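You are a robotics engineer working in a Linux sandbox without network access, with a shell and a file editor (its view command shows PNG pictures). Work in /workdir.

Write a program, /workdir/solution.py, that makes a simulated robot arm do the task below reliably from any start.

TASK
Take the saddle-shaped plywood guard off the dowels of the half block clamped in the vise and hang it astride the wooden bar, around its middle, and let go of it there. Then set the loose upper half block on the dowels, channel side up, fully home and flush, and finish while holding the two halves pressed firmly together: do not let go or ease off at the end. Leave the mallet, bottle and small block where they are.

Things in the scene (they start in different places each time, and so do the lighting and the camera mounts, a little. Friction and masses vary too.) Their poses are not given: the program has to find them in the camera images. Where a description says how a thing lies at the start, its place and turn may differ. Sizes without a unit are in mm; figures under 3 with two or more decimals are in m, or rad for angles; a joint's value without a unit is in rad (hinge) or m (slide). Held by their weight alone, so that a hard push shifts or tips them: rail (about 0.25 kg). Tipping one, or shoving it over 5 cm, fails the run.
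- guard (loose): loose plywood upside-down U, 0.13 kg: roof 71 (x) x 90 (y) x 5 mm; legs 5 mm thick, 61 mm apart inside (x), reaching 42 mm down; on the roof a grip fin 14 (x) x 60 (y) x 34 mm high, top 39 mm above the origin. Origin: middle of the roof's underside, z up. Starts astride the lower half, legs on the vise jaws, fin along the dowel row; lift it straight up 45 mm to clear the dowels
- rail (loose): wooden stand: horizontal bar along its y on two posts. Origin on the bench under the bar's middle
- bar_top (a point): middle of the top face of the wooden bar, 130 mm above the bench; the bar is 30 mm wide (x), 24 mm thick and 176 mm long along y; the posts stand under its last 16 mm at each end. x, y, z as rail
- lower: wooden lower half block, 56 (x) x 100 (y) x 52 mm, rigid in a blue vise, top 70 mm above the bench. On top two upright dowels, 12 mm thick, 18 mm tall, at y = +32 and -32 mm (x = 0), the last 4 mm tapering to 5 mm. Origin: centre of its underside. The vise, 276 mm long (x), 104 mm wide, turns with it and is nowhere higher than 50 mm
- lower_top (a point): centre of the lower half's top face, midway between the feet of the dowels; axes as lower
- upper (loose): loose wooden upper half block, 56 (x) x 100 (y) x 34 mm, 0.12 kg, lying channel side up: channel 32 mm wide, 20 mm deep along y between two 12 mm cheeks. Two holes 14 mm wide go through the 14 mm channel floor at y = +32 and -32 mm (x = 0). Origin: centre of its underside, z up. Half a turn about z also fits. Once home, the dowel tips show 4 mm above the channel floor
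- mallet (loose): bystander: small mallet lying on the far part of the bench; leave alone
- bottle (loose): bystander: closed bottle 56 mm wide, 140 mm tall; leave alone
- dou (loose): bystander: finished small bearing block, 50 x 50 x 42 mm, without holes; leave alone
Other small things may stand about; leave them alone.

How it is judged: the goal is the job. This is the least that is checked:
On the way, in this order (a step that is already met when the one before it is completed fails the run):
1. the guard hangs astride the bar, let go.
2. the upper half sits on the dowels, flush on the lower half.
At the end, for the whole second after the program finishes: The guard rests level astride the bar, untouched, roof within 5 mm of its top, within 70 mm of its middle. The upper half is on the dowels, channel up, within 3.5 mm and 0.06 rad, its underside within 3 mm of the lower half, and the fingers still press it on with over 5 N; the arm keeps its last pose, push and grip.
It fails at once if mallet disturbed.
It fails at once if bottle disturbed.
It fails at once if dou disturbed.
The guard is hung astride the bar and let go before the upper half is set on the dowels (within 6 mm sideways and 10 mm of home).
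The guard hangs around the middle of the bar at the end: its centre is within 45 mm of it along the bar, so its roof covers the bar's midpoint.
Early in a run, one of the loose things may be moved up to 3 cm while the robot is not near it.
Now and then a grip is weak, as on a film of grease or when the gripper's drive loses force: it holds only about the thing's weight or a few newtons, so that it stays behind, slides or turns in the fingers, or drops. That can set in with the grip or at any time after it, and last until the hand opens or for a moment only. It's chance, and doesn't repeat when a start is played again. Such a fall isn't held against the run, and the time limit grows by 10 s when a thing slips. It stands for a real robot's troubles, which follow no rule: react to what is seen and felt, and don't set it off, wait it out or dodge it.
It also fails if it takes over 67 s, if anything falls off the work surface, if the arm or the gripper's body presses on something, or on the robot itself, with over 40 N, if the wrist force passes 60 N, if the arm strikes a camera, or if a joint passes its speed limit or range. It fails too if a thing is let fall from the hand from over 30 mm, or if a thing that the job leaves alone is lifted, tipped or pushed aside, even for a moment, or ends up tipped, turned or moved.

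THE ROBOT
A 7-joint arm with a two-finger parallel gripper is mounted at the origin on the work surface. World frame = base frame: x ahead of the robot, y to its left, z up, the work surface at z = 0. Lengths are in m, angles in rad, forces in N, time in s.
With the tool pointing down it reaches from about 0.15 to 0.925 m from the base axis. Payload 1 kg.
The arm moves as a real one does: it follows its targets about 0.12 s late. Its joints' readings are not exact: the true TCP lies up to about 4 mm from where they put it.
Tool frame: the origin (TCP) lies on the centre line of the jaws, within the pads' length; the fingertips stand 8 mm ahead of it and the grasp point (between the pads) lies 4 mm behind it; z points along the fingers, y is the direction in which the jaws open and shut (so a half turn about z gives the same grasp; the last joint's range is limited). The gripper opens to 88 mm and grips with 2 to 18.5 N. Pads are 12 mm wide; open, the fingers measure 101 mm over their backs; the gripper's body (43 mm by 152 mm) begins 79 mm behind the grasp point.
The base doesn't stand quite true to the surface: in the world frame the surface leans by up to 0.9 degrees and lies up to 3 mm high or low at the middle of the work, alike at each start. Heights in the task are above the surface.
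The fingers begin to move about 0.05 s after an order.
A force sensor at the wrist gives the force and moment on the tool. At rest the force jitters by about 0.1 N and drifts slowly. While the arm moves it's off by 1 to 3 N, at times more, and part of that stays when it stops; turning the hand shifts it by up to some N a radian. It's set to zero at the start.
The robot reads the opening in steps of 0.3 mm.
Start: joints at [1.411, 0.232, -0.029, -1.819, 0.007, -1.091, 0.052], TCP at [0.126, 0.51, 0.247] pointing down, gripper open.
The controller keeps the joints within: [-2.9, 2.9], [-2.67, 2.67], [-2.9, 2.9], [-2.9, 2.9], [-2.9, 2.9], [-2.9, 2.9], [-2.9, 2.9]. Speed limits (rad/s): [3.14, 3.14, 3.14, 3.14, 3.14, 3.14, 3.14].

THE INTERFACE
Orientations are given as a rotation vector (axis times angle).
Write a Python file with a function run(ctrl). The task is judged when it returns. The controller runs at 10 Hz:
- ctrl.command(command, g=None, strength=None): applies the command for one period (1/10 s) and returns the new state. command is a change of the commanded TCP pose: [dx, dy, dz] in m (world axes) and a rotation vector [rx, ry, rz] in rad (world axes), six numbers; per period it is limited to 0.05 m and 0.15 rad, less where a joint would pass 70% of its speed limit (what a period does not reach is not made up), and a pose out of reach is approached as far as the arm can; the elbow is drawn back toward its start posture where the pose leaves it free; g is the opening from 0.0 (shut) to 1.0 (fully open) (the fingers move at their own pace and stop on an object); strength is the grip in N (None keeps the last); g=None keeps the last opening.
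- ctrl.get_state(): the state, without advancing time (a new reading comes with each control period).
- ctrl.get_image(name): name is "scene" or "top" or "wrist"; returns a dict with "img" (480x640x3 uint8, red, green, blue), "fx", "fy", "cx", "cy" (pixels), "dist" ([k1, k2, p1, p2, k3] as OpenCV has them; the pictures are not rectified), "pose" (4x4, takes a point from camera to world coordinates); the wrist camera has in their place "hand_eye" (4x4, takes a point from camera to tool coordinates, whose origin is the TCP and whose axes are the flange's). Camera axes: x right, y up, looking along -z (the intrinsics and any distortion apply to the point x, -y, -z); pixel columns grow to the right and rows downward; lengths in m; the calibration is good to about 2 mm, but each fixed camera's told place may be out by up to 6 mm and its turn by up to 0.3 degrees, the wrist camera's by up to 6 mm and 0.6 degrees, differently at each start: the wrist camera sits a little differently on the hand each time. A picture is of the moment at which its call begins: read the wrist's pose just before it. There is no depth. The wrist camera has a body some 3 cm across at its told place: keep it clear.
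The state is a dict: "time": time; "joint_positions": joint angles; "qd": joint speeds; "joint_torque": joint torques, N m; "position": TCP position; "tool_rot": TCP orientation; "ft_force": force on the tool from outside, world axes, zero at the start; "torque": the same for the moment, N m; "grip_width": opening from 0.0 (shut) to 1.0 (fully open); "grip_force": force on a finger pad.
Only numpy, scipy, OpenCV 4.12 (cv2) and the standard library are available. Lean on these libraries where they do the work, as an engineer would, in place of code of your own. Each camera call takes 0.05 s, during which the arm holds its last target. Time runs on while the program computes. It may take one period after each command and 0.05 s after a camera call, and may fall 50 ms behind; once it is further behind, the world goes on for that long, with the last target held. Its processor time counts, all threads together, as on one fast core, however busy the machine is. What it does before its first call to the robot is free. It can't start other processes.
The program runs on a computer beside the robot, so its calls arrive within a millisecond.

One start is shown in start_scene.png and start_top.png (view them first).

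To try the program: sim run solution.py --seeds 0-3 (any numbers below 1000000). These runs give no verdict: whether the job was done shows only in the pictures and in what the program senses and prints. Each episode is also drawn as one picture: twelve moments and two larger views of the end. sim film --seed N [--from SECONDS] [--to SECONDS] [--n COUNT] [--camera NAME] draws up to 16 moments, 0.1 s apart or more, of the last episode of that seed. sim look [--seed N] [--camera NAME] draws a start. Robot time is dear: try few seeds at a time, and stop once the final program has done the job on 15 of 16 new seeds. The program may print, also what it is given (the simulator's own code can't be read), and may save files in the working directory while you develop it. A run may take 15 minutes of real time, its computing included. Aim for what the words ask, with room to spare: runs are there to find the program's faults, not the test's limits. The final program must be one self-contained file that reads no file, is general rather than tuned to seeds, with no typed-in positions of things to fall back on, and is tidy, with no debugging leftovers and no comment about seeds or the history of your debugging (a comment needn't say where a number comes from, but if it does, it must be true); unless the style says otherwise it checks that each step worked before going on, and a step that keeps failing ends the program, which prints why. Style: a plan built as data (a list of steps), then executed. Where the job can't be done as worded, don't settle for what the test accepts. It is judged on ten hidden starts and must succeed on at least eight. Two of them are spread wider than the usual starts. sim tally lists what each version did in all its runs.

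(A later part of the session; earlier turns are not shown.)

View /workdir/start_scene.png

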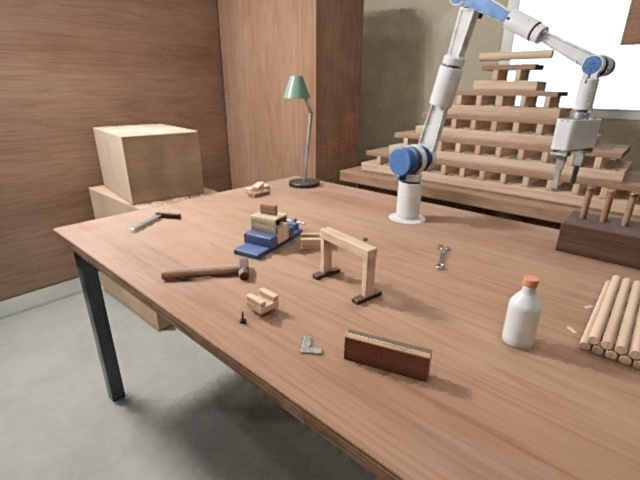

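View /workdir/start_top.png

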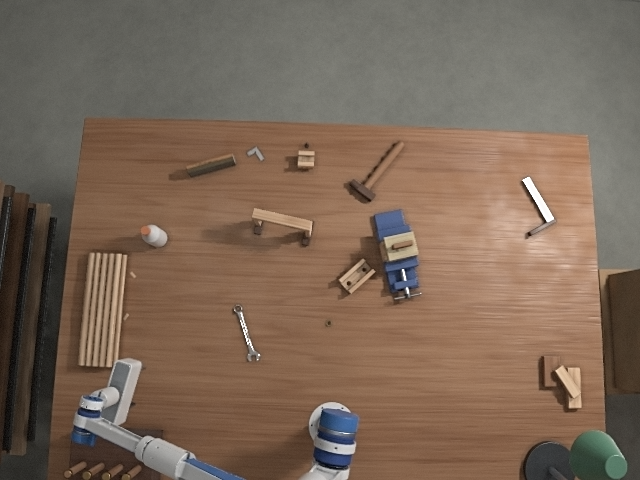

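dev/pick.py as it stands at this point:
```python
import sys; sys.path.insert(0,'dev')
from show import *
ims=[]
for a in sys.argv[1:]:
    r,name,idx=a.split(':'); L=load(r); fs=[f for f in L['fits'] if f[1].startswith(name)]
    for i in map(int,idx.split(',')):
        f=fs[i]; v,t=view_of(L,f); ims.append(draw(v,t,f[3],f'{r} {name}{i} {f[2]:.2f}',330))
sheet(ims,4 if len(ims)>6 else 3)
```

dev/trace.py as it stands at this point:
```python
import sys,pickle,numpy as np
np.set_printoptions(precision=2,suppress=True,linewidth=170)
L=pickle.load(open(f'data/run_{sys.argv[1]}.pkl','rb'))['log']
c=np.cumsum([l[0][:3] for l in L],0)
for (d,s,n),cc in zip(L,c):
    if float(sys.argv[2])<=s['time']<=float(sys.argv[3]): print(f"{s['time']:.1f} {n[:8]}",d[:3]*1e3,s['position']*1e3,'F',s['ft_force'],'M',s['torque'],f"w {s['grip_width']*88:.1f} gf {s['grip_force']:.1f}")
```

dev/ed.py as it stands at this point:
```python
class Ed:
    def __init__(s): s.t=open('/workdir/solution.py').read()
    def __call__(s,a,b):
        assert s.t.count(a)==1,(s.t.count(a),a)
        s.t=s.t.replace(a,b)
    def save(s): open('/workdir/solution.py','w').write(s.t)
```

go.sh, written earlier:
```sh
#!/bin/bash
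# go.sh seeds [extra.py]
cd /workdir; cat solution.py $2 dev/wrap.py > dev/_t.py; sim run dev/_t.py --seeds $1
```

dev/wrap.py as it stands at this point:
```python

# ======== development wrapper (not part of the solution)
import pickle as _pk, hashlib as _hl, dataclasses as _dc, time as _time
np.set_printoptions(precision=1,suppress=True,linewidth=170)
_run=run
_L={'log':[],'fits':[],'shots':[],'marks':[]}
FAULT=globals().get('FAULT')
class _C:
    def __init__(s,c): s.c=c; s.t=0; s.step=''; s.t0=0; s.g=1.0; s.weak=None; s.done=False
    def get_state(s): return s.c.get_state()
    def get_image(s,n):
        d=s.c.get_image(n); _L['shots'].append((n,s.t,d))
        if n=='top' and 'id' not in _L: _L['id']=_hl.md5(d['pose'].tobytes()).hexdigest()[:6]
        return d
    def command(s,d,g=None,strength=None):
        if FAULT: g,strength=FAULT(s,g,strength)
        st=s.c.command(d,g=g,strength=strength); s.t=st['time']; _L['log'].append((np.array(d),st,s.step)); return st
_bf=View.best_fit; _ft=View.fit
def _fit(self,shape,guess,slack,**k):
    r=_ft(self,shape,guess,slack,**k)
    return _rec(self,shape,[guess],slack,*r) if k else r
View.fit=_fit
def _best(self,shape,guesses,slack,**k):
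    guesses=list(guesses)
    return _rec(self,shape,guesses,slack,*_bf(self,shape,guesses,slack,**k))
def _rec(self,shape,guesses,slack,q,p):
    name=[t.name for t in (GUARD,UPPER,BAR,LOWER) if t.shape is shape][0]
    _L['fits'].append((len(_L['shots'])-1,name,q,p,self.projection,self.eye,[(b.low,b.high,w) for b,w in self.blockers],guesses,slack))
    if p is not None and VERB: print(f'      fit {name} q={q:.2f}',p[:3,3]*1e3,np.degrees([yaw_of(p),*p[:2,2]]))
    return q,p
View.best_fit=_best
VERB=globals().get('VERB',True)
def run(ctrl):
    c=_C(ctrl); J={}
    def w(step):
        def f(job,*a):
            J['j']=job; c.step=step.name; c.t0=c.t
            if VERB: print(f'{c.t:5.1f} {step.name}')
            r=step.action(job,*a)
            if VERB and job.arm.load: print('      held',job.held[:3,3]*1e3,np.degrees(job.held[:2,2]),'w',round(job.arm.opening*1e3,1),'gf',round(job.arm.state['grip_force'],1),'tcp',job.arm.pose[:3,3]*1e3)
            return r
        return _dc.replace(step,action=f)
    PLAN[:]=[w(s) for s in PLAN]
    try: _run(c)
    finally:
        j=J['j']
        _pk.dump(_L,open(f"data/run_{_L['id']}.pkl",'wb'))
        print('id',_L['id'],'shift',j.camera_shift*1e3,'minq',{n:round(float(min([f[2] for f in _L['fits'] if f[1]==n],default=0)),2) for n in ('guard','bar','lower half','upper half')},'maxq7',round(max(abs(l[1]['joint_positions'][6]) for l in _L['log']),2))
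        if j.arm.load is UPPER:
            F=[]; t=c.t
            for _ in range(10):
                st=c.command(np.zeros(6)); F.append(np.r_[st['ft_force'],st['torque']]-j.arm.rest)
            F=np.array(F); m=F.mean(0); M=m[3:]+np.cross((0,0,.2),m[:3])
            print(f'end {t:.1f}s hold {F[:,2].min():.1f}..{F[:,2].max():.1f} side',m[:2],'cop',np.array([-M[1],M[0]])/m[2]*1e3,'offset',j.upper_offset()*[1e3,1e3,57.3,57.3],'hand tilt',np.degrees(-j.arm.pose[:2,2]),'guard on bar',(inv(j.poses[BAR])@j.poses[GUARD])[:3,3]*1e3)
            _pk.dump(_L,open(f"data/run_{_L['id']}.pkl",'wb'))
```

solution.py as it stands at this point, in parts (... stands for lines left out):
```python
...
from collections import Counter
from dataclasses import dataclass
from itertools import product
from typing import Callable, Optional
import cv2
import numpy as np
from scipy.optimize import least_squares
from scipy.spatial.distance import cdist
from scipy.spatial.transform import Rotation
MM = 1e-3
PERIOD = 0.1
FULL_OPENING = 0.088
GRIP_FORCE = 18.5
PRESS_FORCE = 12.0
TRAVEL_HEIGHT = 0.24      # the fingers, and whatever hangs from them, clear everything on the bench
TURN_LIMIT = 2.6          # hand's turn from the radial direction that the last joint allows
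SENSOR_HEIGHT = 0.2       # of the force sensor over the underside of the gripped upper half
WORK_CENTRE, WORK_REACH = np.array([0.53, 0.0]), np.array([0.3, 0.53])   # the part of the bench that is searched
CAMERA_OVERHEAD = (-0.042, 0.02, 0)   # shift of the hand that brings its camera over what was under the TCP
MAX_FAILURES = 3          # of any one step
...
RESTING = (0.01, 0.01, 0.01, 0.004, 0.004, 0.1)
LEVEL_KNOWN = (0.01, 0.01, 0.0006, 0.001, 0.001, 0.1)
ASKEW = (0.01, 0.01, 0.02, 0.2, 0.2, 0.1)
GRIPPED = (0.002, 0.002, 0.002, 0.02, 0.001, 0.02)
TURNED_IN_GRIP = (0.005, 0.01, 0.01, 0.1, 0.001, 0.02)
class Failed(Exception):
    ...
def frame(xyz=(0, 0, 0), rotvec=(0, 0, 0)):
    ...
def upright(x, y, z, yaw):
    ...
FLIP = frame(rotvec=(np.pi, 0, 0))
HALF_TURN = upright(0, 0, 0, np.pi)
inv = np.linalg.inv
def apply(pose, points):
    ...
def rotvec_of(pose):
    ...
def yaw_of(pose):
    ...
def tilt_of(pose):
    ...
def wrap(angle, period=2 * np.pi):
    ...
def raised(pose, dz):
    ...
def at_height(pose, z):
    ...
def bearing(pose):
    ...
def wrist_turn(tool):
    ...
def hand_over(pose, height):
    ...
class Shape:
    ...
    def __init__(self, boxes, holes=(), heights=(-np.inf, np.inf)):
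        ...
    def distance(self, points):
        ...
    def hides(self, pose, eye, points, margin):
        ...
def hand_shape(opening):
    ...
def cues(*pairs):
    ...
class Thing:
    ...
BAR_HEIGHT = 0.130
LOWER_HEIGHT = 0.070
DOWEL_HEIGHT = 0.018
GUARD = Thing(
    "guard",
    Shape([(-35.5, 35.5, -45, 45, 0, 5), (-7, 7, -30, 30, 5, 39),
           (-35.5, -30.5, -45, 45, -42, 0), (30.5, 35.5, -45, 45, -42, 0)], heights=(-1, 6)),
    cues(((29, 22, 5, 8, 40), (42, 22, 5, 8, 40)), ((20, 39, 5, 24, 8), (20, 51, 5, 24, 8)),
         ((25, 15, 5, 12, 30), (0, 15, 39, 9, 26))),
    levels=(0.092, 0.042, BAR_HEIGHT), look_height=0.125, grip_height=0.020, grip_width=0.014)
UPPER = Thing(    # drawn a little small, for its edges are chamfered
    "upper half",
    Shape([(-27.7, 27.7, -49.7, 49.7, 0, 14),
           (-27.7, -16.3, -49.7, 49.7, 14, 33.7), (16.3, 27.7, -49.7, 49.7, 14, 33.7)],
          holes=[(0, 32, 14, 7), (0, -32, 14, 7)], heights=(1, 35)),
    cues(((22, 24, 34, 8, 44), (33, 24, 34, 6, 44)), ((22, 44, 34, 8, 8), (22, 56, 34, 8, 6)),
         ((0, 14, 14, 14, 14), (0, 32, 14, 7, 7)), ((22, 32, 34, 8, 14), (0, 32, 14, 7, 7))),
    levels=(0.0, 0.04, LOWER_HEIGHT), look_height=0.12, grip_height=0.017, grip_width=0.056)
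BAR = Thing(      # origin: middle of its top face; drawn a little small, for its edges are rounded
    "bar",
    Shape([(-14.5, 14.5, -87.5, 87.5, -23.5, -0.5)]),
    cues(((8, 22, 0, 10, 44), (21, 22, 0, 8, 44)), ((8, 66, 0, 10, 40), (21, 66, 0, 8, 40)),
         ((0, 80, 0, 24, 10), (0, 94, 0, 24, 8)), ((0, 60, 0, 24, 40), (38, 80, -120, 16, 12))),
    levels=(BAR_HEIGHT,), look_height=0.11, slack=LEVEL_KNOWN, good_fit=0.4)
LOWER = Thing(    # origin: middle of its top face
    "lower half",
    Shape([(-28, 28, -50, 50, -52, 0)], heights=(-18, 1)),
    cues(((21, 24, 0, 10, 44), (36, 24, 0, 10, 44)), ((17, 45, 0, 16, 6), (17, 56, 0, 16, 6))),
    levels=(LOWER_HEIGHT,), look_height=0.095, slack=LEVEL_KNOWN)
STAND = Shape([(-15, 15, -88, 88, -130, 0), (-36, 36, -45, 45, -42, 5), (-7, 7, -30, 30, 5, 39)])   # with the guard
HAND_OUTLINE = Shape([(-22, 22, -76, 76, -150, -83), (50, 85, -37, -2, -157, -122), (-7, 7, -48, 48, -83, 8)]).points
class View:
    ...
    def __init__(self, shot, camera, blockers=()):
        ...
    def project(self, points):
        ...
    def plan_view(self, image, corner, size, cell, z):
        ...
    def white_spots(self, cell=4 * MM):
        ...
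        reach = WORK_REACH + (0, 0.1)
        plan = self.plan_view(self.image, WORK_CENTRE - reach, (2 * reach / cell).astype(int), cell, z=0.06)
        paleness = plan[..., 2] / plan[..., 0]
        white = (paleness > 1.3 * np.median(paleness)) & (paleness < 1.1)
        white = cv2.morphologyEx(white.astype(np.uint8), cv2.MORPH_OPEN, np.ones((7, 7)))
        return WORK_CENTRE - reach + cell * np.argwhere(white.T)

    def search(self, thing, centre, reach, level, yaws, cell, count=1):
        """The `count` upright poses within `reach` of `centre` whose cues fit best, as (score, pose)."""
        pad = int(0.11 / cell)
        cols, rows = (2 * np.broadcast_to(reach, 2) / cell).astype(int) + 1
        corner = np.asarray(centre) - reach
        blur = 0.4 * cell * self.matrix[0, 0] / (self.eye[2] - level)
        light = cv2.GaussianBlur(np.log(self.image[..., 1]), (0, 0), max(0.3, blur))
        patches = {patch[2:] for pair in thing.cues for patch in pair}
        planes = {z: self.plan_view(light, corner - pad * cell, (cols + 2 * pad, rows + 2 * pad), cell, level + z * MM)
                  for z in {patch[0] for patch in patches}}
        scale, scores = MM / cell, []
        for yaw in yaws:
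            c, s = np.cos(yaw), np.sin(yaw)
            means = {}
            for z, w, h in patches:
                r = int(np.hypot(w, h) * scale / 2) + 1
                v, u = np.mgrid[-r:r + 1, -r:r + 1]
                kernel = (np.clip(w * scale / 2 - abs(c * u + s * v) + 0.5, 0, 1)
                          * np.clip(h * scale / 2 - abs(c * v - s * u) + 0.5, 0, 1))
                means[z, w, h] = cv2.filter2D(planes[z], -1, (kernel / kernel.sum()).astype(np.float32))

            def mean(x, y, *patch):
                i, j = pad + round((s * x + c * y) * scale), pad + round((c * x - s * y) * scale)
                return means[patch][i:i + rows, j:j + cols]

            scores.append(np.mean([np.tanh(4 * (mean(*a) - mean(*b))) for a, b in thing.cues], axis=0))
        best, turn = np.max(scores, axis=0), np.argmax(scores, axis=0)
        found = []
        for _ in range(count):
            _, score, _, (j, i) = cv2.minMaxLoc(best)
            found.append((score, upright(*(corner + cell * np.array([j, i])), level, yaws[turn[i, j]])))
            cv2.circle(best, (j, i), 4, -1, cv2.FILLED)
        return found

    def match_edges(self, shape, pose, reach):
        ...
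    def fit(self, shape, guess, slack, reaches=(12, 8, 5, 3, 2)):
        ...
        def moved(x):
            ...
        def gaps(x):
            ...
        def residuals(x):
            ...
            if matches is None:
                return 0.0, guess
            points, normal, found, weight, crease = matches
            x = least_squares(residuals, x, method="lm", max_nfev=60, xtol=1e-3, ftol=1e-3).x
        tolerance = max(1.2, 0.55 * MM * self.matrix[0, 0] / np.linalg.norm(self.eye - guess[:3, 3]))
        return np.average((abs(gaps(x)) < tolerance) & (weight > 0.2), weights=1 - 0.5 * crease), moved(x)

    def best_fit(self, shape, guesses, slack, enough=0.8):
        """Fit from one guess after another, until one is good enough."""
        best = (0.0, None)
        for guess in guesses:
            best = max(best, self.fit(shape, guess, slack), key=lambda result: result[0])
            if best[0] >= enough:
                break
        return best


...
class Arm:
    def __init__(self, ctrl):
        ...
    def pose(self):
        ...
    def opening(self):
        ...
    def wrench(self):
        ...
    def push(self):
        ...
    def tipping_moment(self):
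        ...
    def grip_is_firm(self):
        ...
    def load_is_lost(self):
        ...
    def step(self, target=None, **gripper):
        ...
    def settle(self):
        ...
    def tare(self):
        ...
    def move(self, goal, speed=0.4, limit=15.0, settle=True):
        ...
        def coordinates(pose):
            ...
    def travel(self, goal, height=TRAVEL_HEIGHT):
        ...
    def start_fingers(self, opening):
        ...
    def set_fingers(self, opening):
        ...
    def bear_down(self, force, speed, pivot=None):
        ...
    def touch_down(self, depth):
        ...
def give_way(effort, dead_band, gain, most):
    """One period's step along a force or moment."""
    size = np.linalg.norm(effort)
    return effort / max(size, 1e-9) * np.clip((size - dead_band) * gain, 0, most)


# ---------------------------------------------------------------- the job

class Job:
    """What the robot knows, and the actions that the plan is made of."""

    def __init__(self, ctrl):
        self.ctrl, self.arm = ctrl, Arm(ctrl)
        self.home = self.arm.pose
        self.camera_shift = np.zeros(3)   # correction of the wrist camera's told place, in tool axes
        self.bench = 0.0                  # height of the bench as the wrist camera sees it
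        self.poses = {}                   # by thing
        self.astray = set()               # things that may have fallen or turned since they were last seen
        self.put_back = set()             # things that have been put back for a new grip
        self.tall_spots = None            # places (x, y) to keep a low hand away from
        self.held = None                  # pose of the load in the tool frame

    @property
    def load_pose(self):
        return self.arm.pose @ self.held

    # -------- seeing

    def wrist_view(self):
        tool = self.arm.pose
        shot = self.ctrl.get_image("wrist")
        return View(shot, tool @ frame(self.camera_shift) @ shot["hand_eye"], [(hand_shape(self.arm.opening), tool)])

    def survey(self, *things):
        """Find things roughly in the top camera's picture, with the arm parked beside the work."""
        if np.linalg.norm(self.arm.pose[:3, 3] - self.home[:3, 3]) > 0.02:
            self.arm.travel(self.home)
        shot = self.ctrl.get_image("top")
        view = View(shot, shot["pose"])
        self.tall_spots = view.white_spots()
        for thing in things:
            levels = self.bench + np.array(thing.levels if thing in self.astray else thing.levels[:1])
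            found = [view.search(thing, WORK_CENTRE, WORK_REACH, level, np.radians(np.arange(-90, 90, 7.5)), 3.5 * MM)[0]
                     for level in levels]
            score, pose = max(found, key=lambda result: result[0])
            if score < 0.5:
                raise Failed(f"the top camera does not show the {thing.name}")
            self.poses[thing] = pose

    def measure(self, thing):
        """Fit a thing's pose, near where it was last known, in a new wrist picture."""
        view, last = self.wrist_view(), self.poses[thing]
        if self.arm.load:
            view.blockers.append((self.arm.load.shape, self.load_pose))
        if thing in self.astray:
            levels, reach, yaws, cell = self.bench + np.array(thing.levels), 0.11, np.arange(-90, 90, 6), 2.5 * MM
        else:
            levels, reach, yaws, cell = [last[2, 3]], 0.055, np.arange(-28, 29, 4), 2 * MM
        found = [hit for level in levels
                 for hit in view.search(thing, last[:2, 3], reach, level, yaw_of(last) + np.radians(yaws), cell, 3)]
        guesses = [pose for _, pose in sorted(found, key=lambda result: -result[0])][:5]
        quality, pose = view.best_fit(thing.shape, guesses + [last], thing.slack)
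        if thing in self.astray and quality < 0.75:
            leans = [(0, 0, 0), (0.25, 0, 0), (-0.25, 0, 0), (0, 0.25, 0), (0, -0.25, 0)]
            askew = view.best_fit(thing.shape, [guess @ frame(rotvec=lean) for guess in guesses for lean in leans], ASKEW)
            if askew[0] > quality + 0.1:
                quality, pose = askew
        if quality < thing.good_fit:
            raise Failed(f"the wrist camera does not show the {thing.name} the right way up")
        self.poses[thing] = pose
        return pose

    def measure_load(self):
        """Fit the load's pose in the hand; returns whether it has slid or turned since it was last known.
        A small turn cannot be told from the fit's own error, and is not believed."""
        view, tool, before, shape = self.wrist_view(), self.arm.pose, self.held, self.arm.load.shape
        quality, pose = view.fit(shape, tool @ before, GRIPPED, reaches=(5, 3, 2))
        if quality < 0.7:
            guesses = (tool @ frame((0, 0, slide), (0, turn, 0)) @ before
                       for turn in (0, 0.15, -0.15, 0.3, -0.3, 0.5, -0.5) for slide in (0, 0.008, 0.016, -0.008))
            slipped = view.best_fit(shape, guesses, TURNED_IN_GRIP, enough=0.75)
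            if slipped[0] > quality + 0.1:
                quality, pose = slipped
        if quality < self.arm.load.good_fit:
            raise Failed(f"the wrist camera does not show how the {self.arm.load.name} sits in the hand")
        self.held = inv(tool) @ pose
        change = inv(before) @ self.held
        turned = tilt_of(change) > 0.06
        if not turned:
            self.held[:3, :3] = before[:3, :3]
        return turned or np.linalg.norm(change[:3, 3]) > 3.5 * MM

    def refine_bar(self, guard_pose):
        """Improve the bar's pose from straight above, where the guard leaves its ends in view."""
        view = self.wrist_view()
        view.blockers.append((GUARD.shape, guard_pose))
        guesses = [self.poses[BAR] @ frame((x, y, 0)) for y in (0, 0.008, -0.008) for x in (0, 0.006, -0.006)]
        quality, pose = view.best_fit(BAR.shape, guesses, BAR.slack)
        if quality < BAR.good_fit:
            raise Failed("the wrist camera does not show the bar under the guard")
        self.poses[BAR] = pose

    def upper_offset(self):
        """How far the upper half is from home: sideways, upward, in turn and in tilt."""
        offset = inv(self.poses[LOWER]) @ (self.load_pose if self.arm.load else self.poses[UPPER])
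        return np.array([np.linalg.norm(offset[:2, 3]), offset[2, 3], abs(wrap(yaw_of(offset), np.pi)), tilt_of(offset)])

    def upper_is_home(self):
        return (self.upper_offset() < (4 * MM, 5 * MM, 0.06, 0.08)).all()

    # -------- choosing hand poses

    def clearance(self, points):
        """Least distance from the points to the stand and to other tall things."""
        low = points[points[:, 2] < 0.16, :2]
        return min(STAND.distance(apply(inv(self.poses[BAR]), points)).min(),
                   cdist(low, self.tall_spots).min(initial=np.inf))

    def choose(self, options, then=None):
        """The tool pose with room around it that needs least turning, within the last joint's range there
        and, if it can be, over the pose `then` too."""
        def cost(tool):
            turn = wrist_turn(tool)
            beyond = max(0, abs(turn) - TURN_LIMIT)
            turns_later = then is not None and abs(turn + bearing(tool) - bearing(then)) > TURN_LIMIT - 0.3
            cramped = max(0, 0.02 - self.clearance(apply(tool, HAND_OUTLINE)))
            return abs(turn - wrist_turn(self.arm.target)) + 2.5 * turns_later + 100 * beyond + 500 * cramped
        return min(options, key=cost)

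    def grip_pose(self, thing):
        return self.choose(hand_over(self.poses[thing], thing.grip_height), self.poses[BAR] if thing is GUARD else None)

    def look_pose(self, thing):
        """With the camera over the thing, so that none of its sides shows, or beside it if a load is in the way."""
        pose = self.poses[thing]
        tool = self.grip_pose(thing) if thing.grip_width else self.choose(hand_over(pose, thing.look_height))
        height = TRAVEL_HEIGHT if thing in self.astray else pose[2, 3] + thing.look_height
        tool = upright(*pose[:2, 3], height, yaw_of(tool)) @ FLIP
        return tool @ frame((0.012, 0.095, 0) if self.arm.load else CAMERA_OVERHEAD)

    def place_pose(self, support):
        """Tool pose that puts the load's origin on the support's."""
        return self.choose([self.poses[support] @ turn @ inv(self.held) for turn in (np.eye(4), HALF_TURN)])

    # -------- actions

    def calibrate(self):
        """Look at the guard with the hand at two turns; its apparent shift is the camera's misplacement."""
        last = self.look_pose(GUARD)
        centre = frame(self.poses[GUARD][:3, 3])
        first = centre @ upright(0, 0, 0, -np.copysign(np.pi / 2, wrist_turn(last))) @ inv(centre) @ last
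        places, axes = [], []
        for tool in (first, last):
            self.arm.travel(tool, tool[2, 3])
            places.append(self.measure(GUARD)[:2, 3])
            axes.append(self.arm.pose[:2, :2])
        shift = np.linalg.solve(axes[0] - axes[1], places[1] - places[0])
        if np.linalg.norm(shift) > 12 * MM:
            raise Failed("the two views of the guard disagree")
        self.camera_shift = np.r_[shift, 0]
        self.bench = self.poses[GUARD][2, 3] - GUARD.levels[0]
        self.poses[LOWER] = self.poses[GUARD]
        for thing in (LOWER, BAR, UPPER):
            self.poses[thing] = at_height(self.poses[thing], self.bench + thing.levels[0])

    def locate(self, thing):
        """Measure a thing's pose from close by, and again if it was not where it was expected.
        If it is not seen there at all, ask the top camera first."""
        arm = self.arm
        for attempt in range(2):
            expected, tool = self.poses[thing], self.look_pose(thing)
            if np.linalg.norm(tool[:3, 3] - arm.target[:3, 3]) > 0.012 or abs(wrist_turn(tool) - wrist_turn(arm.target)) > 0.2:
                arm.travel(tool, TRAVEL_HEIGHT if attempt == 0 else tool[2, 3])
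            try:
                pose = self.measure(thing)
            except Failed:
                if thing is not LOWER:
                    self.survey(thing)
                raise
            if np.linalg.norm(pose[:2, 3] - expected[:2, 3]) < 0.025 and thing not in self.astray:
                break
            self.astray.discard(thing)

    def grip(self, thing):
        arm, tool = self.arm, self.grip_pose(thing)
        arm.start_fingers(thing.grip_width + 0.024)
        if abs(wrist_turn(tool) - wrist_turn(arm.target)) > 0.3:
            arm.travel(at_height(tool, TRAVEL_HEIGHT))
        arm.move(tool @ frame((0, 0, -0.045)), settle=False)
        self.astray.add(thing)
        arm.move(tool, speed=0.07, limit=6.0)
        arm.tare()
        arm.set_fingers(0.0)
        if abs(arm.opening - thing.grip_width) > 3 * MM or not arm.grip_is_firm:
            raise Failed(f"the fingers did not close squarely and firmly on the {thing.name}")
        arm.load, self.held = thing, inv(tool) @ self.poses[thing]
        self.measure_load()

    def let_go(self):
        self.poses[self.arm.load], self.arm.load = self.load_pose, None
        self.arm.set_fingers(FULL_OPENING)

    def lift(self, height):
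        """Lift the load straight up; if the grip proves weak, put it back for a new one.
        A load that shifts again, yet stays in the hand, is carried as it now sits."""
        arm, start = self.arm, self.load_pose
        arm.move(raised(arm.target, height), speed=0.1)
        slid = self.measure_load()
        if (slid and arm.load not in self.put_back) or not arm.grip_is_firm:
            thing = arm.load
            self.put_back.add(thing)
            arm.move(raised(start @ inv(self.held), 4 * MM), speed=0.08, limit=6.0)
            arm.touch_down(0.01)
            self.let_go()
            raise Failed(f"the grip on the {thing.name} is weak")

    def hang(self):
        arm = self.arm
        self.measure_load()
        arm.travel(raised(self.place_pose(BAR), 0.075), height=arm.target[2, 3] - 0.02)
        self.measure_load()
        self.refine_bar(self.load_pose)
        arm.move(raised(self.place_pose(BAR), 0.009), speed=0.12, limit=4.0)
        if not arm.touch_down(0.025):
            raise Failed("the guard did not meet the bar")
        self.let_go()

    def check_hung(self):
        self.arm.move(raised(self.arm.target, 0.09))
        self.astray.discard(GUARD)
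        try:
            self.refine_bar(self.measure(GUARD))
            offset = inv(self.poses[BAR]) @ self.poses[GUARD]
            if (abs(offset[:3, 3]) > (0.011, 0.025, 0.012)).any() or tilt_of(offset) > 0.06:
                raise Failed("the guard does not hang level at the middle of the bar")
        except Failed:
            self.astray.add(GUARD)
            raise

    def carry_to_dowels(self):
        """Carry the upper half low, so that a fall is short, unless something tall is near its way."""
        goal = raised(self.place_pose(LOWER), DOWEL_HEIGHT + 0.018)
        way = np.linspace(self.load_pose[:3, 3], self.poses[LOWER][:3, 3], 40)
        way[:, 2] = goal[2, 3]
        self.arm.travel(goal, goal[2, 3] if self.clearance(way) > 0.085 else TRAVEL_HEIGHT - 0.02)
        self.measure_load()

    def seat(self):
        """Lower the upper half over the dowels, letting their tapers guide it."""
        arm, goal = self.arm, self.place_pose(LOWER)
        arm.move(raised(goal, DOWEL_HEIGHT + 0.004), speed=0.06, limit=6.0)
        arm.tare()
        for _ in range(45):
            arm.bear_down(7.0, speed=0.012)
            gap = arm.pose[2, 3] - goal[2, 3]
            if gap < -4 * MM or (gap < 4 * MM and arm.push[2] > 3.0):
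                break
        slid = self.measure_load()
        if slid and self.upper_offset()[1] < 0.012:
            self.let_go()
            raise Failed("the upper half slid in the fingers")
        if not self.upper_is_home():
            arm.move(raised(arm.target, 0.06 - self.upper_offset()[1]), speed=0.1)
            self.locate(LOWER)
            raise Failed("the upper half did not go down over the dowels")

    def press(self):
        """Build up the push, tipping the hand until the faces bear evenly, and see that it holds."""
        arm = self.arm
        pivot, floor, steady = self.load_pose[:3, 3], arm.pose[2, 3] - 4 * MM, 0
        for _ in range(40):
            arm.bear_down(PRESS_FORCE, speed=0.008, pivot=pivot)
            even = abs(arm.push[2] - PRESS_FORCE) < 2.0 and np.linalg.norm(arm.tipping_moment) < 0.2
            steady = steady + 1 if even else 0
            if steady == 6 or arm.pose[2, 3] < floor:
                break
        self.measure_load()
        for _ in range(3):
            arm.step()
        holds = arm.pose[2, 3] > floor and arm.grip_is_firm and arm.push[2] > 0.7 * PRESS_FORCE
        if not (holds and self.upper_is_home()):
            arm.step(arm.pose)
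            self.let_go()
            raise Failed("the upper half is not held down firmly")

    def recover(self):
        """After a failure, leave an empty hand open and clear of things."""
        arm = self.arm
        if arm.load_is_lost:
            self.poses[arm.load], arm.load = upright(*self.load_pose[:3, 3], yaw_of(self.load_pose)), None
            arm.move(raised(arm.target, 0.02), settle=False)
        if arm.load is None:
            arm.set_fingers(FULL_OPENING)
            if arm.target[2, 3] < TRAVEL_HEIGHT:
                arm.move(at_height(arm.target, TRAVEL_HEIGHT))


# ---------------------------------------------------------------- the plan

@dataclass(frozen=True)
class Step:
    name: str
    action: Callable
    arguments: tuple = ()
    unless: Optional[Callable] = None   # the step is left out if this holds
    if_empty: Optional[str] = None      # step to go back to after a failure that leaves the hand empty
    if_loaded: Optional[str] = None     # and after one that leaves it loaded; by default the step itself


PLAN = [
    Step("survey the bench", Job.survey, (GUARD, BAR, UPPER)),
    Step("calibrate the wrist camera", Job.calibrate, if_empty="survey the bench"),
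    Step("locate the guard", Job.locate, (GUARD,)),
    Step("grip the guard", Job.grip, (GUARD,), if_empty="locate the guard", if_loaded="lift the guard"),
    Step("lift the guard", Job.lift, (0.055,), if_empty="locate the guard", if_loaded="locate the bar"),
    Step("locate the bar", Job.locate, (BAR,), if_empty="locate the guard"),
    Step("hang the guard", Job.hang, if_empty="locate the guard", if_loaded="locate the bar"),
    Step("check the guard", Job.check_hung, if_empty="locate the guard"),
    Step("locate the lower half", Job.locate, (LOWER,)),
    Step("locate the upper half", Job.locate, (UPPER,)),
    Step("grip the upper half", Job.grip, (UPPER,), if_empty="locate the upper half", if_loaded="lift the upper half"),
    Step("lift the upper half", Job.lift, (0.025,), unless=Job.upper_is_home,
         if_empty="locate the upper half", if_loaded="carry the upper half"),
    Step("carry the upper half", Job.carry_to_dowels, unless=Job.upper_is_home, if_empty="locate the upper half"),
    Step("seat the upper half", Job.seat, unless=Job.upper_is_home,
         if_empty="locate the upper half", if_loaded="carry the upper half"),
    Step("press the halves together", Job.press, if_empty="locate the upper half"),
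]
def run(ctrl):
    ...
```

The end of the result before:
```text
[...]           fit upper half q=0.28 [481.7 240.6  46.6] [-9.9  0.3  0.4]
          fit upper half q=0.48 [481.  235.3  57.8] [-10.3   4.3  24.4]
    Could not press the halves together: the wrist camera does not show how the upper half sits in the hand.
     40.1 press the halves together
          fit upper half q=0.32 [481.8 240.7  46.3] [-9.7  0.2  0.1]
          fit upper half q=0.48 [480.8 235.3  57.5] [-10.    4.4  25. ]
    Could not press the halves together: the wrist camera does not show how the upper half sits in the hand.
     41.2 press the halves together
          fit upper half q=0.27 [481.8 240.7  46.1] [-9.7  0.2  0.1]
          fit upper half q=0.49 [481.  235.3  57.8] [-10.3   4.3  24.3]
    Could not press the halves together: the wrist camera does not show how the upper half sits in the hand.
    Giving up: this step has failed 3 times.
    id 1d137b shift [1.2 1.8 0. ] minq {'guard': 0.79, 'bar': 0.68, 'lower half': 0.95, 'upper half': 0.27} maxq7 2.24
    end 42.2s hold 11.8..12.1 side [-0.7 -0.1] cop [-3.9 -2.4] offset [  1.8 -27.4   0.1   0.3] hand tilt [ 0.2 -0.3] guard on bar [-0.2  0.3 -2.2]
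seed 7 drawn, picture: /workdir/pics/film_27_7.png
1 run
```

```bash
cd /workdir; python3 dev/pick.py 1d137b:upper:4,5,6,7; python3 dev/trace.py f6b851 34 35.6; python3 dev/trace.py 1d137b 29.8 31.6
```

View /workdir/pics/m.png

View /workdir/pics/film_27_7.png

```text
34.0 grip the [-0.01  0.   -3.42] [625.71 201.4   21.11] F [-0.02  0.01 -0.48] M [-0.01 -0.   -0.  ] w 80.1 gf 0.0
34.1 grip the [-0.    0.   -1.26] [625.65 201.36  17.58] F [ 0.07  0.29 -0.32] M [ 0.   -0.01  0.01] w 80.1 gf 0.0
34.2 grip the [0. 0. 0.] [625.68 201.39  16.  ] F [ 0.04 -0.07 -0.02] M [ 0.   -0.01 -0.  ] w 80.1 gf 0.0
34.3 grip the [0. 0. 0.] [625.77 201.42  15.76] F [ 0.04  0.03 -0.04] M [0.   0.01 0.01] w 80.1 gf 0.0
34.4 grip the [0. 0. 0.] [625.78 201.42  15.77] F [-0.06 -0.03  0.09] M [0.01 0.   0.  ] w 75.8 gf 0.0
34.5 grip the [0. 0. 0.] [625.75 201.41  15.78] F [-0.06 -0.22  0.05] M [-0.01 -0.    0.01] w 59.9 gf 0.0
34.6 grip the [0. 0. 0.] [625.78 201.5   15.79] F [0.06 0.15 0.23] M [ 0.03 -0.   -0.02] w 55.9 gf 18.5
34.7 grip the [0. 0. 0.] [625.66 201.45  15.75] F [0.11 0.13 0.73] M [ 0.04  0.02 -0.03] w 55.9 gf 10.8
34.8 grip the [0. 0. 0.] [625.57 201.34  15.57] F [-0.06  0.3  -0.18] M [ 0.01  0.   -0.  ] w 59.9 gf 0.0
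34.9 grip the [0. 0. 0.] [625.49 201.29  15.4 ] F [-0.1  -0.01 -0.08] M [-0. -0.  0.] w 76.2 gf 0.0
35.0 grip the [0. 0. 0.] [625.45 201.29  15.37] F [ 0.1   0.06 -0.05] M [ 0.01 -0.01 -0.  ] w 86.5 gf 0.0
35.1 grip the [0. 0. 0.] [625.42 201.3   15.38] F [ 0.14  0.13 -0.03] M [-0.   -0.    0.01] w 87.8 gf 0.0
35.2 grip the [0. 0. 0.] [625.39 201.29  15.39] F [ 0.16  0.13 -0.05] M [0.01 0.   0.  ] w 88.1 gf 0.0
35.3 grip the [0.   0.   5.23] [625.14 201.22  15.41] F [ 0.07  0.01 -0.58] M [ 0.01 -0.02  0.  ] w 88.1 gf 0.0
35.4 grip the [ 0.    0.   14.35] [624.05 200.87  19.24] F [-0.44  0.27 -0.5 ] M [-0.01 -0.    0.01] w 88.1 gf 0.0
35.5 grip the [ 0.    0.   21.44] [624.42 200.99  32.7 ] F [ 0.23 -0.24 -0.65] M [0.01 0.01 0.01] w 88.1 gf 0.0
29.8 carry th [-15.93  18.94   0.  ] [621.12  75.23 129.62] F [ 0.01 -0.68 -1.77] M [-0.01 -0.01 -0.  ] w 55.9 gf 18.5
29.9 carry th [-17.43  20.72   0.  ] [605.69  93.85 129.74] F [ 0.24 -0.72 -2.33] M [-0.   -0.01  0.  ] w 55.9 gf 18.5
30.0 carry th [-18.17  21.6    0.  ] [588.63 114.33 129.82] F [ 0.84 -0.48 -1.73] M [-0. -0.  0.] w 55.9 gf 18.5
30.1 carry th [-18.17  21.6    0.  ] [570.66 135.76 129.91] F [ 0.94  0.06 -2.16] M [-0.01 -0.01 -0.  ] w 55.9 gf 18.5
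30.2 carry th [-17.43  20.72   0.  ] [552.51 157.29 129.98] F [ 0.43 -0.18 -2.25] M [-0.    0.01 -0.  ] w 55.9 gf 18.5
30.3 carry th [-15.93  18.94   0.  ] [535.04 178.03 130.03] F [-0.03 -0.07  0.19] M [0.01 0.01 0.  ] w 55.9 gf 18.5
30.4 carry th [-13.69  16.28   0.  ] [519.15 197.13 130.27] F [-0.52  0.93  0.1 ] M [-0.01  0.01 -0.  ] w 57.9 gf 0.0
30.5 carry th [-10.71  12.73   0.  ] [505.51 213.79 130.66] F [ 0.51 -0.67  0.53] M [0.02 0.01 0.  ] w 58.9 gf 0.0
30.6 carry th [-6.97  8.29  0.  ] [494.45 226.86 130.57] F [1.32 1.31 0.51] M [-0.    0.02  0.01] w 58.9 gf 0.0
30.7 carry th [-2.49  2.96  0.  ] [487.03 235.43 130.29] F [-0.4   0.07  0.22] M [0.   0.02 0.  ] w 54.9 gf 0.0
30.8 carry th [0. 0. 0.] [483.36 240.39 130.07] F [-0.19 -0.56  0.22] M [0.   0.01 0.  ] w 38.9 gf 0.0
30.9 carry th [0.   0.   3.12] [482.36 240.99 130.06] F [ 0.35 -0.29 -0.33] M [ 0.01 -0.01 -0.  ] w 20.3 gf 0.0
31.0 carry th [0.   0.   6.88] [481.48 239.65 132.12] F [ 0.14 -0.5  -0.53] M [-0.    0.   -0.01] w 4.0 gf 0.0
31.1 carry th [0.   0.   6.87] [482.07 239.63 138.33] F [ 0.09 -0.44  0.44] M [-0.01 -0.01 -0.01] w 0.3 gf 0.0
31.2 carry th [0.   0.   3.12] [482.78 240.03 145.21] F [-0.29  0.1  -0.13] M [-0.01 -0.01 -0.01] w 0.3 gf 0.0
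31.3 carry th [0. 0. 0.] [482.99 240.21 149.09] F [-0.06  0.09  0.13] M [ 0.01 -0.01  0.01] w 4.7 gf 0.0
31.4 carry th [0. 0. 0.] [482.76 240.14 149.89] F [-0.14 -0.05  0.15] M [0.01 0.02 0.  ] w 20.6 gf 0.0
31.5 carry th [0. 0. 0.] [482.64 240.09 150.22] F [-0.04 -0.08 -0.07] M [-0.  0. -0.] w 38.9 gf 0.0
```

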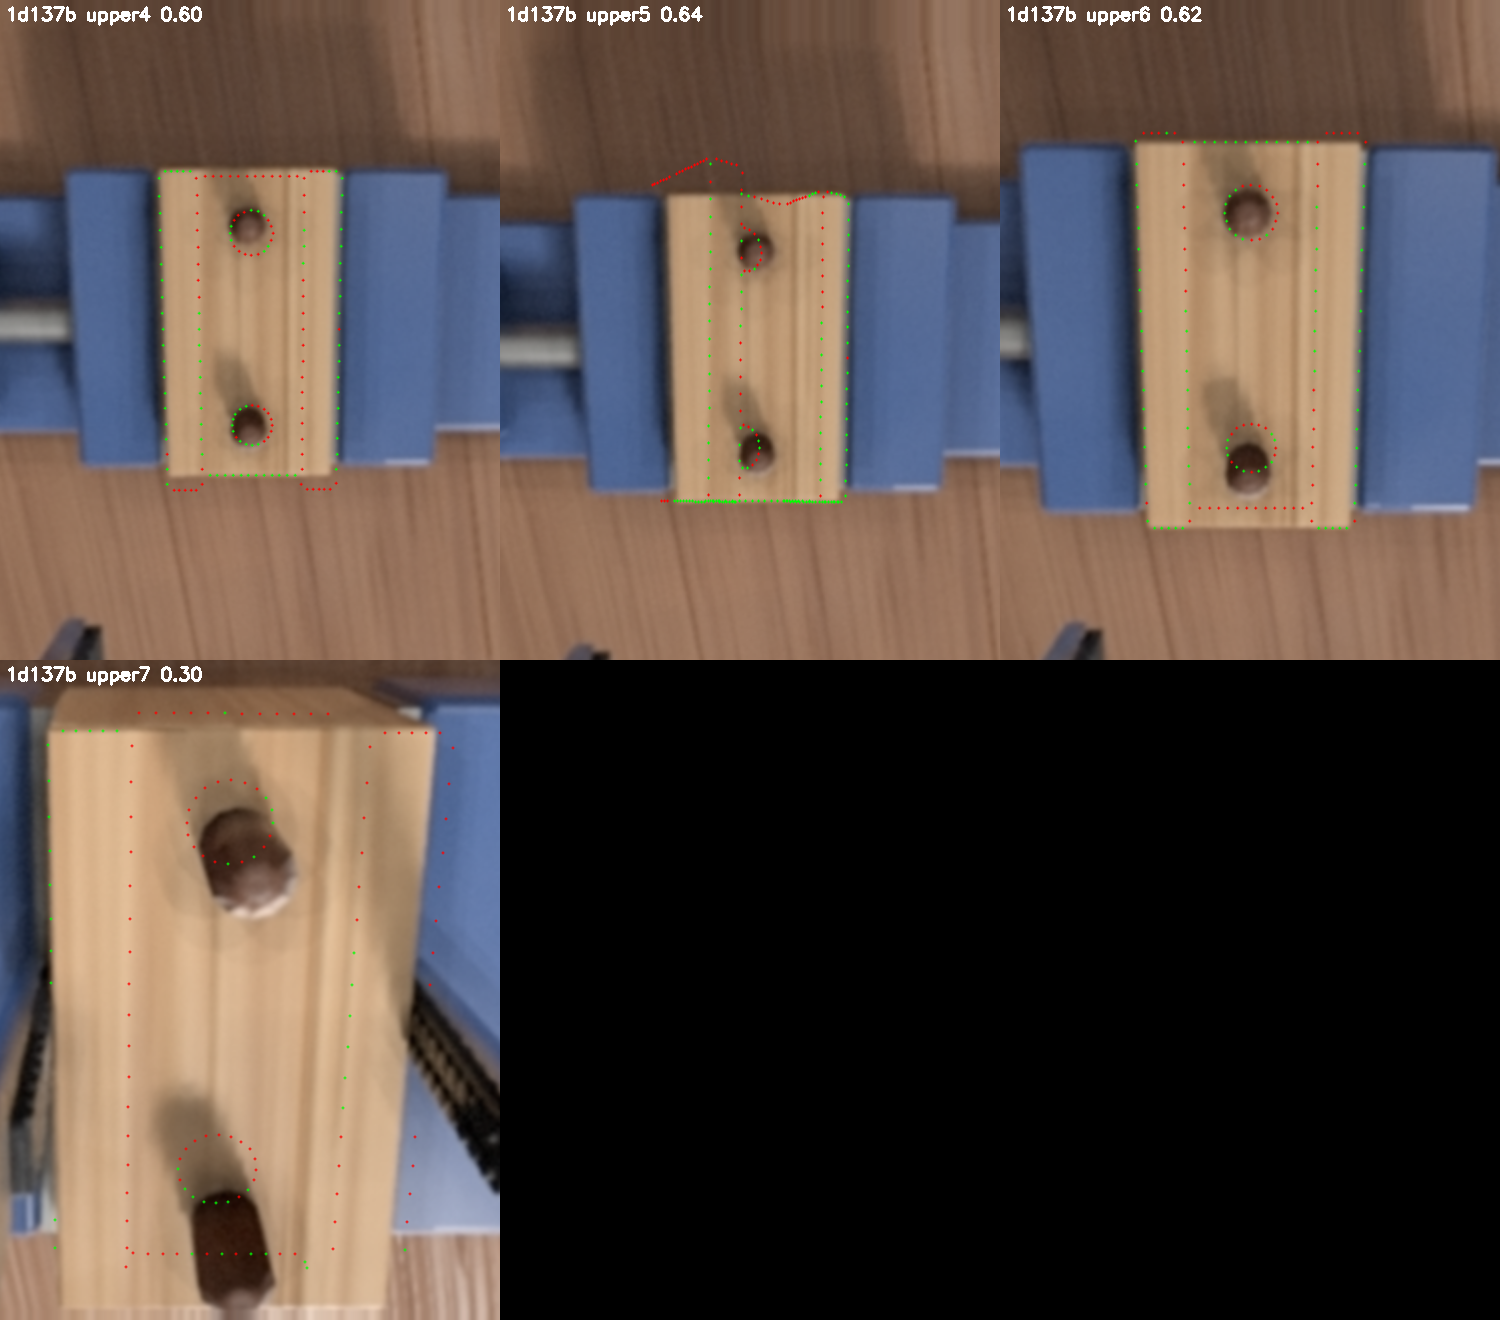

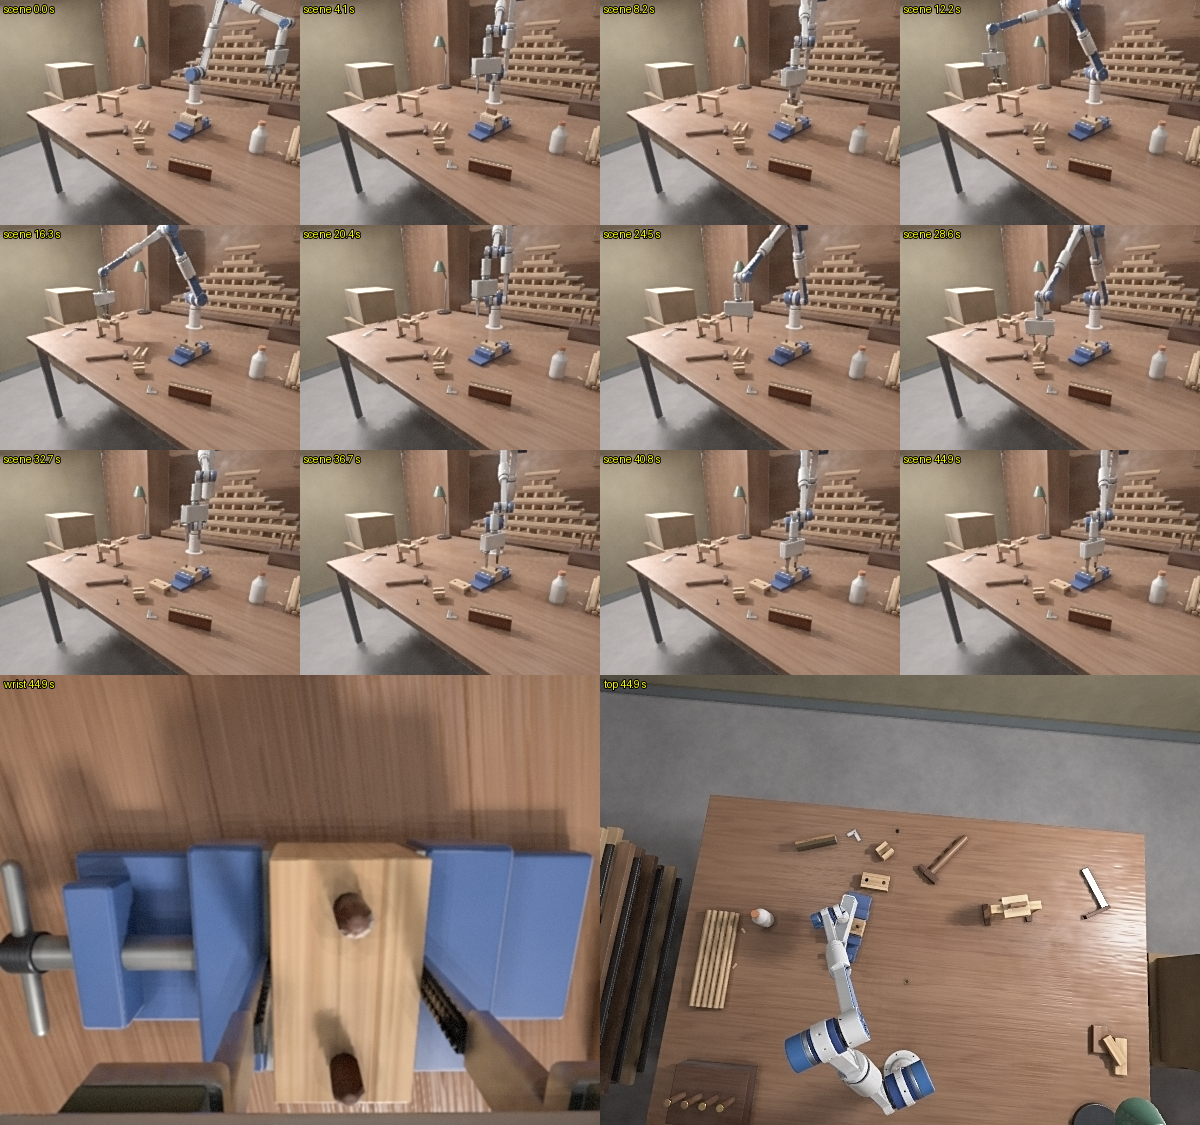

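```bash
cd /workdir; python3 - <<'E'
import sys; sys.path.insert(0,'dev')
from ed import Ed
rep=Ed()
rep("def best_fit(self, shape, guesses, slack, enough=0.8):","def best_fit(self, shape, guesses, slack, enough=0.8, possible=lambda pose: True):")
rep("""            best = max(best, self.fit(shape, guess, slack), key=lambda result: result[0])
""","""            quality, pose = self.fit(shape, guess, slack)
            if quality > best[0] and possible(pose):
                best = quality, pose
""")
rep("""            found = [view.search(thing, WORK_CENTRE, WORK_REACH, level, np.radians(np.arange(-90, 90, 7.5)), 3.5 * MM)[0]
                     for level in levels]
            score, pose = max(found, key=lambda result: result[0])
            if score < 0.5:
                raise Failed(f"the top camera does not show the {thing.name}")
            self.poses[thing] = pose
""","""            found = view.search(thing, WORK_CENTRE, WORK_REACH, levels, np.radians(np.arange(-90, 90, 7.5)), 3.5 * MM)
            found = [pose for score, pose in found if score > 0.5 and not self.mistakes_lower(thing, pose, np.inf)]
            if not found:
                raise Failed(f"the top camera does not show the {thing.name}")
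            self.poses[thing] = found[0]
""")
rep("""    def survey(self, *things):""","""    def mistakes_lower(self, thing, pose, below):
        \"\"\"Whether a pose found for the upper half is really the lower half, which looks much like it.\"\"\"
        return (thing is UPPER and LOWER in self.poses and pose[2, 3] < below
                and np.linalg.norm(pose[:2, 3] - self.poses[LOWER][:2, 3]) < 0.03)

    def survey(self, *things):""")
a=rep.t.index("        found = [hit for level in levels"); b=rep.t.index("        self.poses[thing] = pose\n        return pose")
rep.t=rep.t[:a]+'''        found = view.search(thing, last[:2, 3], reach, levels, yaw_of(last) + np.radians(yaws), cell)
        guesses = [pose for _, pose in found[:6]]

        def possible(pose):
            return tilt_of(pose) < 0.5 and not self.mistakes_lower(thing, pose, self.bench + LOWER_HEIGHT - 8 * MM)

        quality, pose = view.best_fit(thing.shape, guesses + [last], thing.slack, possible=possible)
        if thing in self.astray and quality < 0.78:
            leans = [(0, 0, 0), (0.25, 0, 0), (-0.25, 0, 0), (0, 0.25, 0), (0, -0.25, 0)]
            guesses = [guess @ frame(rotvec=lean) for guess in guesses[:4] for lean in leans]
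            askew = view.best_fit(thing.shape, guesses, ASKEW, possible=possible)
            if askew[0] > quality + 0.05:
                quality, pose = askew
        if quality < (0.68 if thing in self.astray else thing.good_fit):
            raise Failed(f"the wrist camera does not show the {thing.name} the right way up")
'''+rep.t[b:]
rep('''    def search(self, thing, centre, reach, level, yaws, cell, count=1):
        """The `count` upright poses within `reach` of `centre` whose cues fit best, as (score, pose)."""
''','''    def search(self, thing, centre, reach, levels, yaws, cell):
        """Upright poses within `reach` of `centre` that the thing's cues suggest, as (score, pose), best first."""
        found = [hit for level in levels for hit in self.search_level(thing, centre, reach, level, yaws, cell)]
        return sorted(found, key=lambda hit: -hit[0])

    def search_level(self, thing, centre, reach, level, yaws, cell):
''')
rep("for _ in range(count):","for _ in range(3):")
rep("""        return np.array([np.linalg.norm(offset[:2, 3]), offset[2, 3], abs(wrap(yaw_of(offset), np.pi)), tilt_of(offset)])
""","""        return np.linalg.norm(offset[:2, 3]), offset[2, 3], wrap(yaw_of(offset), np.pi), tilt_of(offset)
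""")
rep("(self.upper_offset() < (4","(np.abs(self.upper_offset()) < (4")
rep("""        arm.load, self.held = thing, inv(tool) @ self.poses[thing]
        self.measure_load()
""","""        arm.load, self.held = thing, inv(tool) @ self.poses[thing]
        try:
            self.measure_load()
        except Failed:
            self.let_go()
            raise
""")
rep(''', if_loaded="lift the guard"''',"")
rep(''', if_loaded="lift the upper half"''',"")
rep.save()
w=open('dev/wrap.py').read().replace("j.upper_offset()*","np.array(j.upper_offset())*"); open('dev/wrap.py','w').write(w)
E
(cat dev/f_drop.py; echo "DROPS.update({'lift the guard':(.5,14),'seat the upper half':(0.2,56)})") > dev/f3.py
cat > dev/f4.py <<'E'
_S={'weak':0}
def FAULT(s,g,strength):
    if s.step=='seat the upper half' and s.t-s.t0>1.5 and not _S['weak']:
        _S['weak']=1; print('   >> injected weak grip'); return g,2.0
    return g,strength
_loc=Job.locate
def _l(self,thing):
    _loc(self,thing)
    if thing is LOWER and 'off' not in _S:
        _S['off']=1; self.poses[LOWER]=self.poses[LOWER]@frame((.0025,.0025,0)); print('   >> lower shifted')
PLAN[:]=[__import__('dataclasses').replace(s,action=_l) if s.action is _loc else s for s in PLAN]
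E
dev/go.sh 8 dev/f3.py | grep -v held; dev/go.sh 9 dev/f4.py | grep -v held
```

```text
seed 8: ran (50.08 s, 1.68 s of it while the program computed)
  peaks (forces smoothed over 0.04 s; joint_speed as a share of its limit): {'wrist_N': 26.05, 'joint_speed': 0.46}
  printed:
      0.0 survey the bench
      0.0 calibrate the wrist camera
          fit guard q=1.00 [500.1  87.6  97.5] [ 8.6  0.  -0. ]
          fit guard q=1.00 [502.7  89.1  97.4] [8.5 0.  0. ]
      5.6 locate the guard
          fit guard q=1.00 [501.9  87.2  97.1] [ 8.6  0.  -0. ]
      6.5 grip the guard
          fit guard q=0.84 [503.3  87.   96.7] [ 8.5  0.1 -0.3]
      9.3 lift the guard
       >> injected drop
    Could not lift the guard: the guard slipped out of the fingers.
     12.3 locate the guard
          fit guard q=1.00 [500.2  89.   97.6] [ 9.1  0.  -0. ]
          fit guard q=0.99 [500.3  88.8  97.6] [ 9.1  0.  -0. ]
     13.8 grip the guard
          fit guard q=0.86 [501.7  88.7  96.7] [ 9.   0.1 -0.3]
     16.2 lift the guard
          fit guard q=0.84 [501.6  88.5 151.2] [ 9.   0.1 -0.2]
     17.4 locate the bar
          fit bar q=0.87 [400.4 384.  135.8] [-5.4 -0.  -0. ]
     20.3 hang the guard
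          fit guard q=0.87 [289.9 369.4 224. ] [-7.6 -0.1 -0.5]
          fit guard q=0.86 [400.2 383.7 210.8] [-5.4 -0.  -0.6]
          fit bar q=0.94 [401.6 386.  135.9] [-5.5 -0.  -0. ]
     24.6 check the guard
          fit guard q=0.97 [401.2 386.2 136.2] [-5.5  0.  -0.1]
          fit bar q=0.91 [401.7 386.2 135.9] [-5.1 -0.  -0. ]
     25.5 locate the lower half
          fit lower half q=0.99 [503.3  84.9  75. ] [ 9.3 -0.   0. ]
     27.8 locate the upper half
          fit upper half q=0.84 [ 562.4 -215.9    4.4] [-72.    0.1  -0. ]
     31.4 grip the upper half
          fit upper half q=0.83 [ 562.9 -217.     2.7] [-72.4  -0.5  -0.2]
     34.1 lift the upper half
          fit upper half q=0.86 [ 562.7 -217.7   29.6] [-71.9   0.3   0.1]
     34.8 carry the upper half
          fit upper half q=0.84 [502.9  84.8 111.5] [ 9.3 -0.   0. ]
     37.6 seat the upper half
       >> injected drop
    Could not seat the upper half: the upper half slipped out of the fingers.
     40.9 locate the upper half
          fit upper half q=1.00 [503.7  85.3  76.8] [ 9.1  0.1 -0.1]
          fit upper half q=1.00 [504.   85.2  75.9] [ 9.1  0.1 -0.1]
     43.1 grip the upper half
          fit upper half q=0.81 [505.6  85.2  75.1] [ 9.2  0.2 -0.4]
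     45.6 press the halves together
          fit upper half q=0.84 [505.6  85.2  75. ] [ 9.2  0.2 -0.5]
    Done: the guard hangs on the bar and the halves are pressed together.
    id 95e861 shift [1.8 1.  0. ] minq {'guard': 0.84, 'bar': 0.87, 'lower half': 0.99, 'upper half': 0.81} maxq7 2.7
    end 47.8s hold 10.2..11.1 side [-1.2 -0.1] cop [-4.2 -1.9] offset [ 2.3  0.  -0.2  0.1] hand tilt [ 0.1 -0. ] guard on bar [-0.5 -0.   0.3]
seed 8 drawn, picture: /workdir/pics/film_28_8.png
1 run
seed 9: ran (45.65 s, 1.7 s of it while the program computed)
  peaks (forces smoothed over 0.04 s; joint_speed as a share of its limit): {'wrist_N': 12.61, 'joint_speed': 0.46}
  printed:
      0.0 survey the bench
      0.0 calibrate the wrist camera
          fit guard q=1.00 [398.5 203.8  99.4] [9.6 0.  0. ]
          fit guard q=1.00 [399.5 207.3  99.4] [ 9.5  0.  -0. ]
      4.8 locate the guard
          fit guard q=1.00 [397.2 206.1  99.6] [ 9.5  0.  -0. ]
      5.5 grip the guard
          fit guard q=0.78 [396.7 204.8  98.2] [ 9.6  0.1 -0.8]
      8.1 lift the guard
          fit guard q=0.81 [396.5 204.8 152.6] [ 9.5  0.2 -0.8]
      9.2 locate the bar
          fit bar q=0.57 [ 565.6 -155.9  137.3] [13.4  0.  -0. ]
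          fit bar q=0.62 [ 565.  -155.8  137.2] [13.4  0.  -0. ]
     13.8 hang the guard
          fit guard q=0.81 [ 654.9 -123.1  225.2] [13.5  0.2 -0.8]
          fit guard q=0.75 [ 565.6 -155.8  212.8] [13.4  0.1 -0.7]
          fit bar q=0.73 [ 565.5 -156.2  137.2] [15.2  0.  -0. ]
     18.3 check the guard
          fit guard q=1.00 [ 565.7 -155.4  133.5] [15.3 -0.  -0.1]
          fit bar q=0.58 [ 564.1 -157.6  137.1] [13.8  0.   0. ]
     19.2 locate the lower half
          fit lower half q=0.94 [396.4 203.2  76. ] [ 9.1  0.  -0. ]
       >> lower shifted
     22.0 locate the upper half
          fit upper half q=0.93 [664.4  53.2   4.3] [-74.1  -0.   -0. ]
     25.6 grip the upper half
          fit upper half q=0.92 [663.4  53.4   3.4] [-74.3   0.4   0.1]
     28.1 lift the upper half
          fit upper half q=0.90 [663.1  53.4  28.4] [-74.5   0.7   0.2]
     28.7 carry the upper half
          fit upper half q=0.87 [397.9 205.7 112.7] [ 8.8  0.  -0.1]
     31.6 seat the upper half
       >> injected weak grip
          fit upper half q=0.92 [396.6 203.7  76.3] [ 9.1  0.2 -1.2]
    Could not seat the upper half: the upper half slid in the fingers.
     37.5 locate the upper half
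          fit upper half q=0.94 [397.1 204.6  78.3] [ 9.1  0.1 -0.1]
          fit upper half q=0.97 [397.2 204.3  77.7] [ 9.   0.1 -0.1]
     39.1 grip the upper half
          fit upper half q=0.94 [396.6 203.6  76.6] [ 9.   0.2 -0.9]
     41.5 press the halves together
          fit upper half q=0.92 [396.6 203.7  76.5] [ 9.   0.2 -1. ]
    Done: the guard hangs on the bar and the halves are pressed together.
    id 8fae32 shift [-0.6 -2.5  0. ] minq {'guard': 0.75, 'bar': 0.57, 'lower half': 0.94, 'upper half': 0.87} maxq7 2.07
    end 43.4s hold 11.2..11.5 side [-0.9 -0.4] cop [-4.6 -2.8] offset [ 3.   0.5 -0.   0.3] hand tilt [ 0.1 -0.2] guard on bar [ 2.2  1.8 -3.6]
seed 9 drawn, picture: /workdir/pics/film_29_9.png
1 run
```

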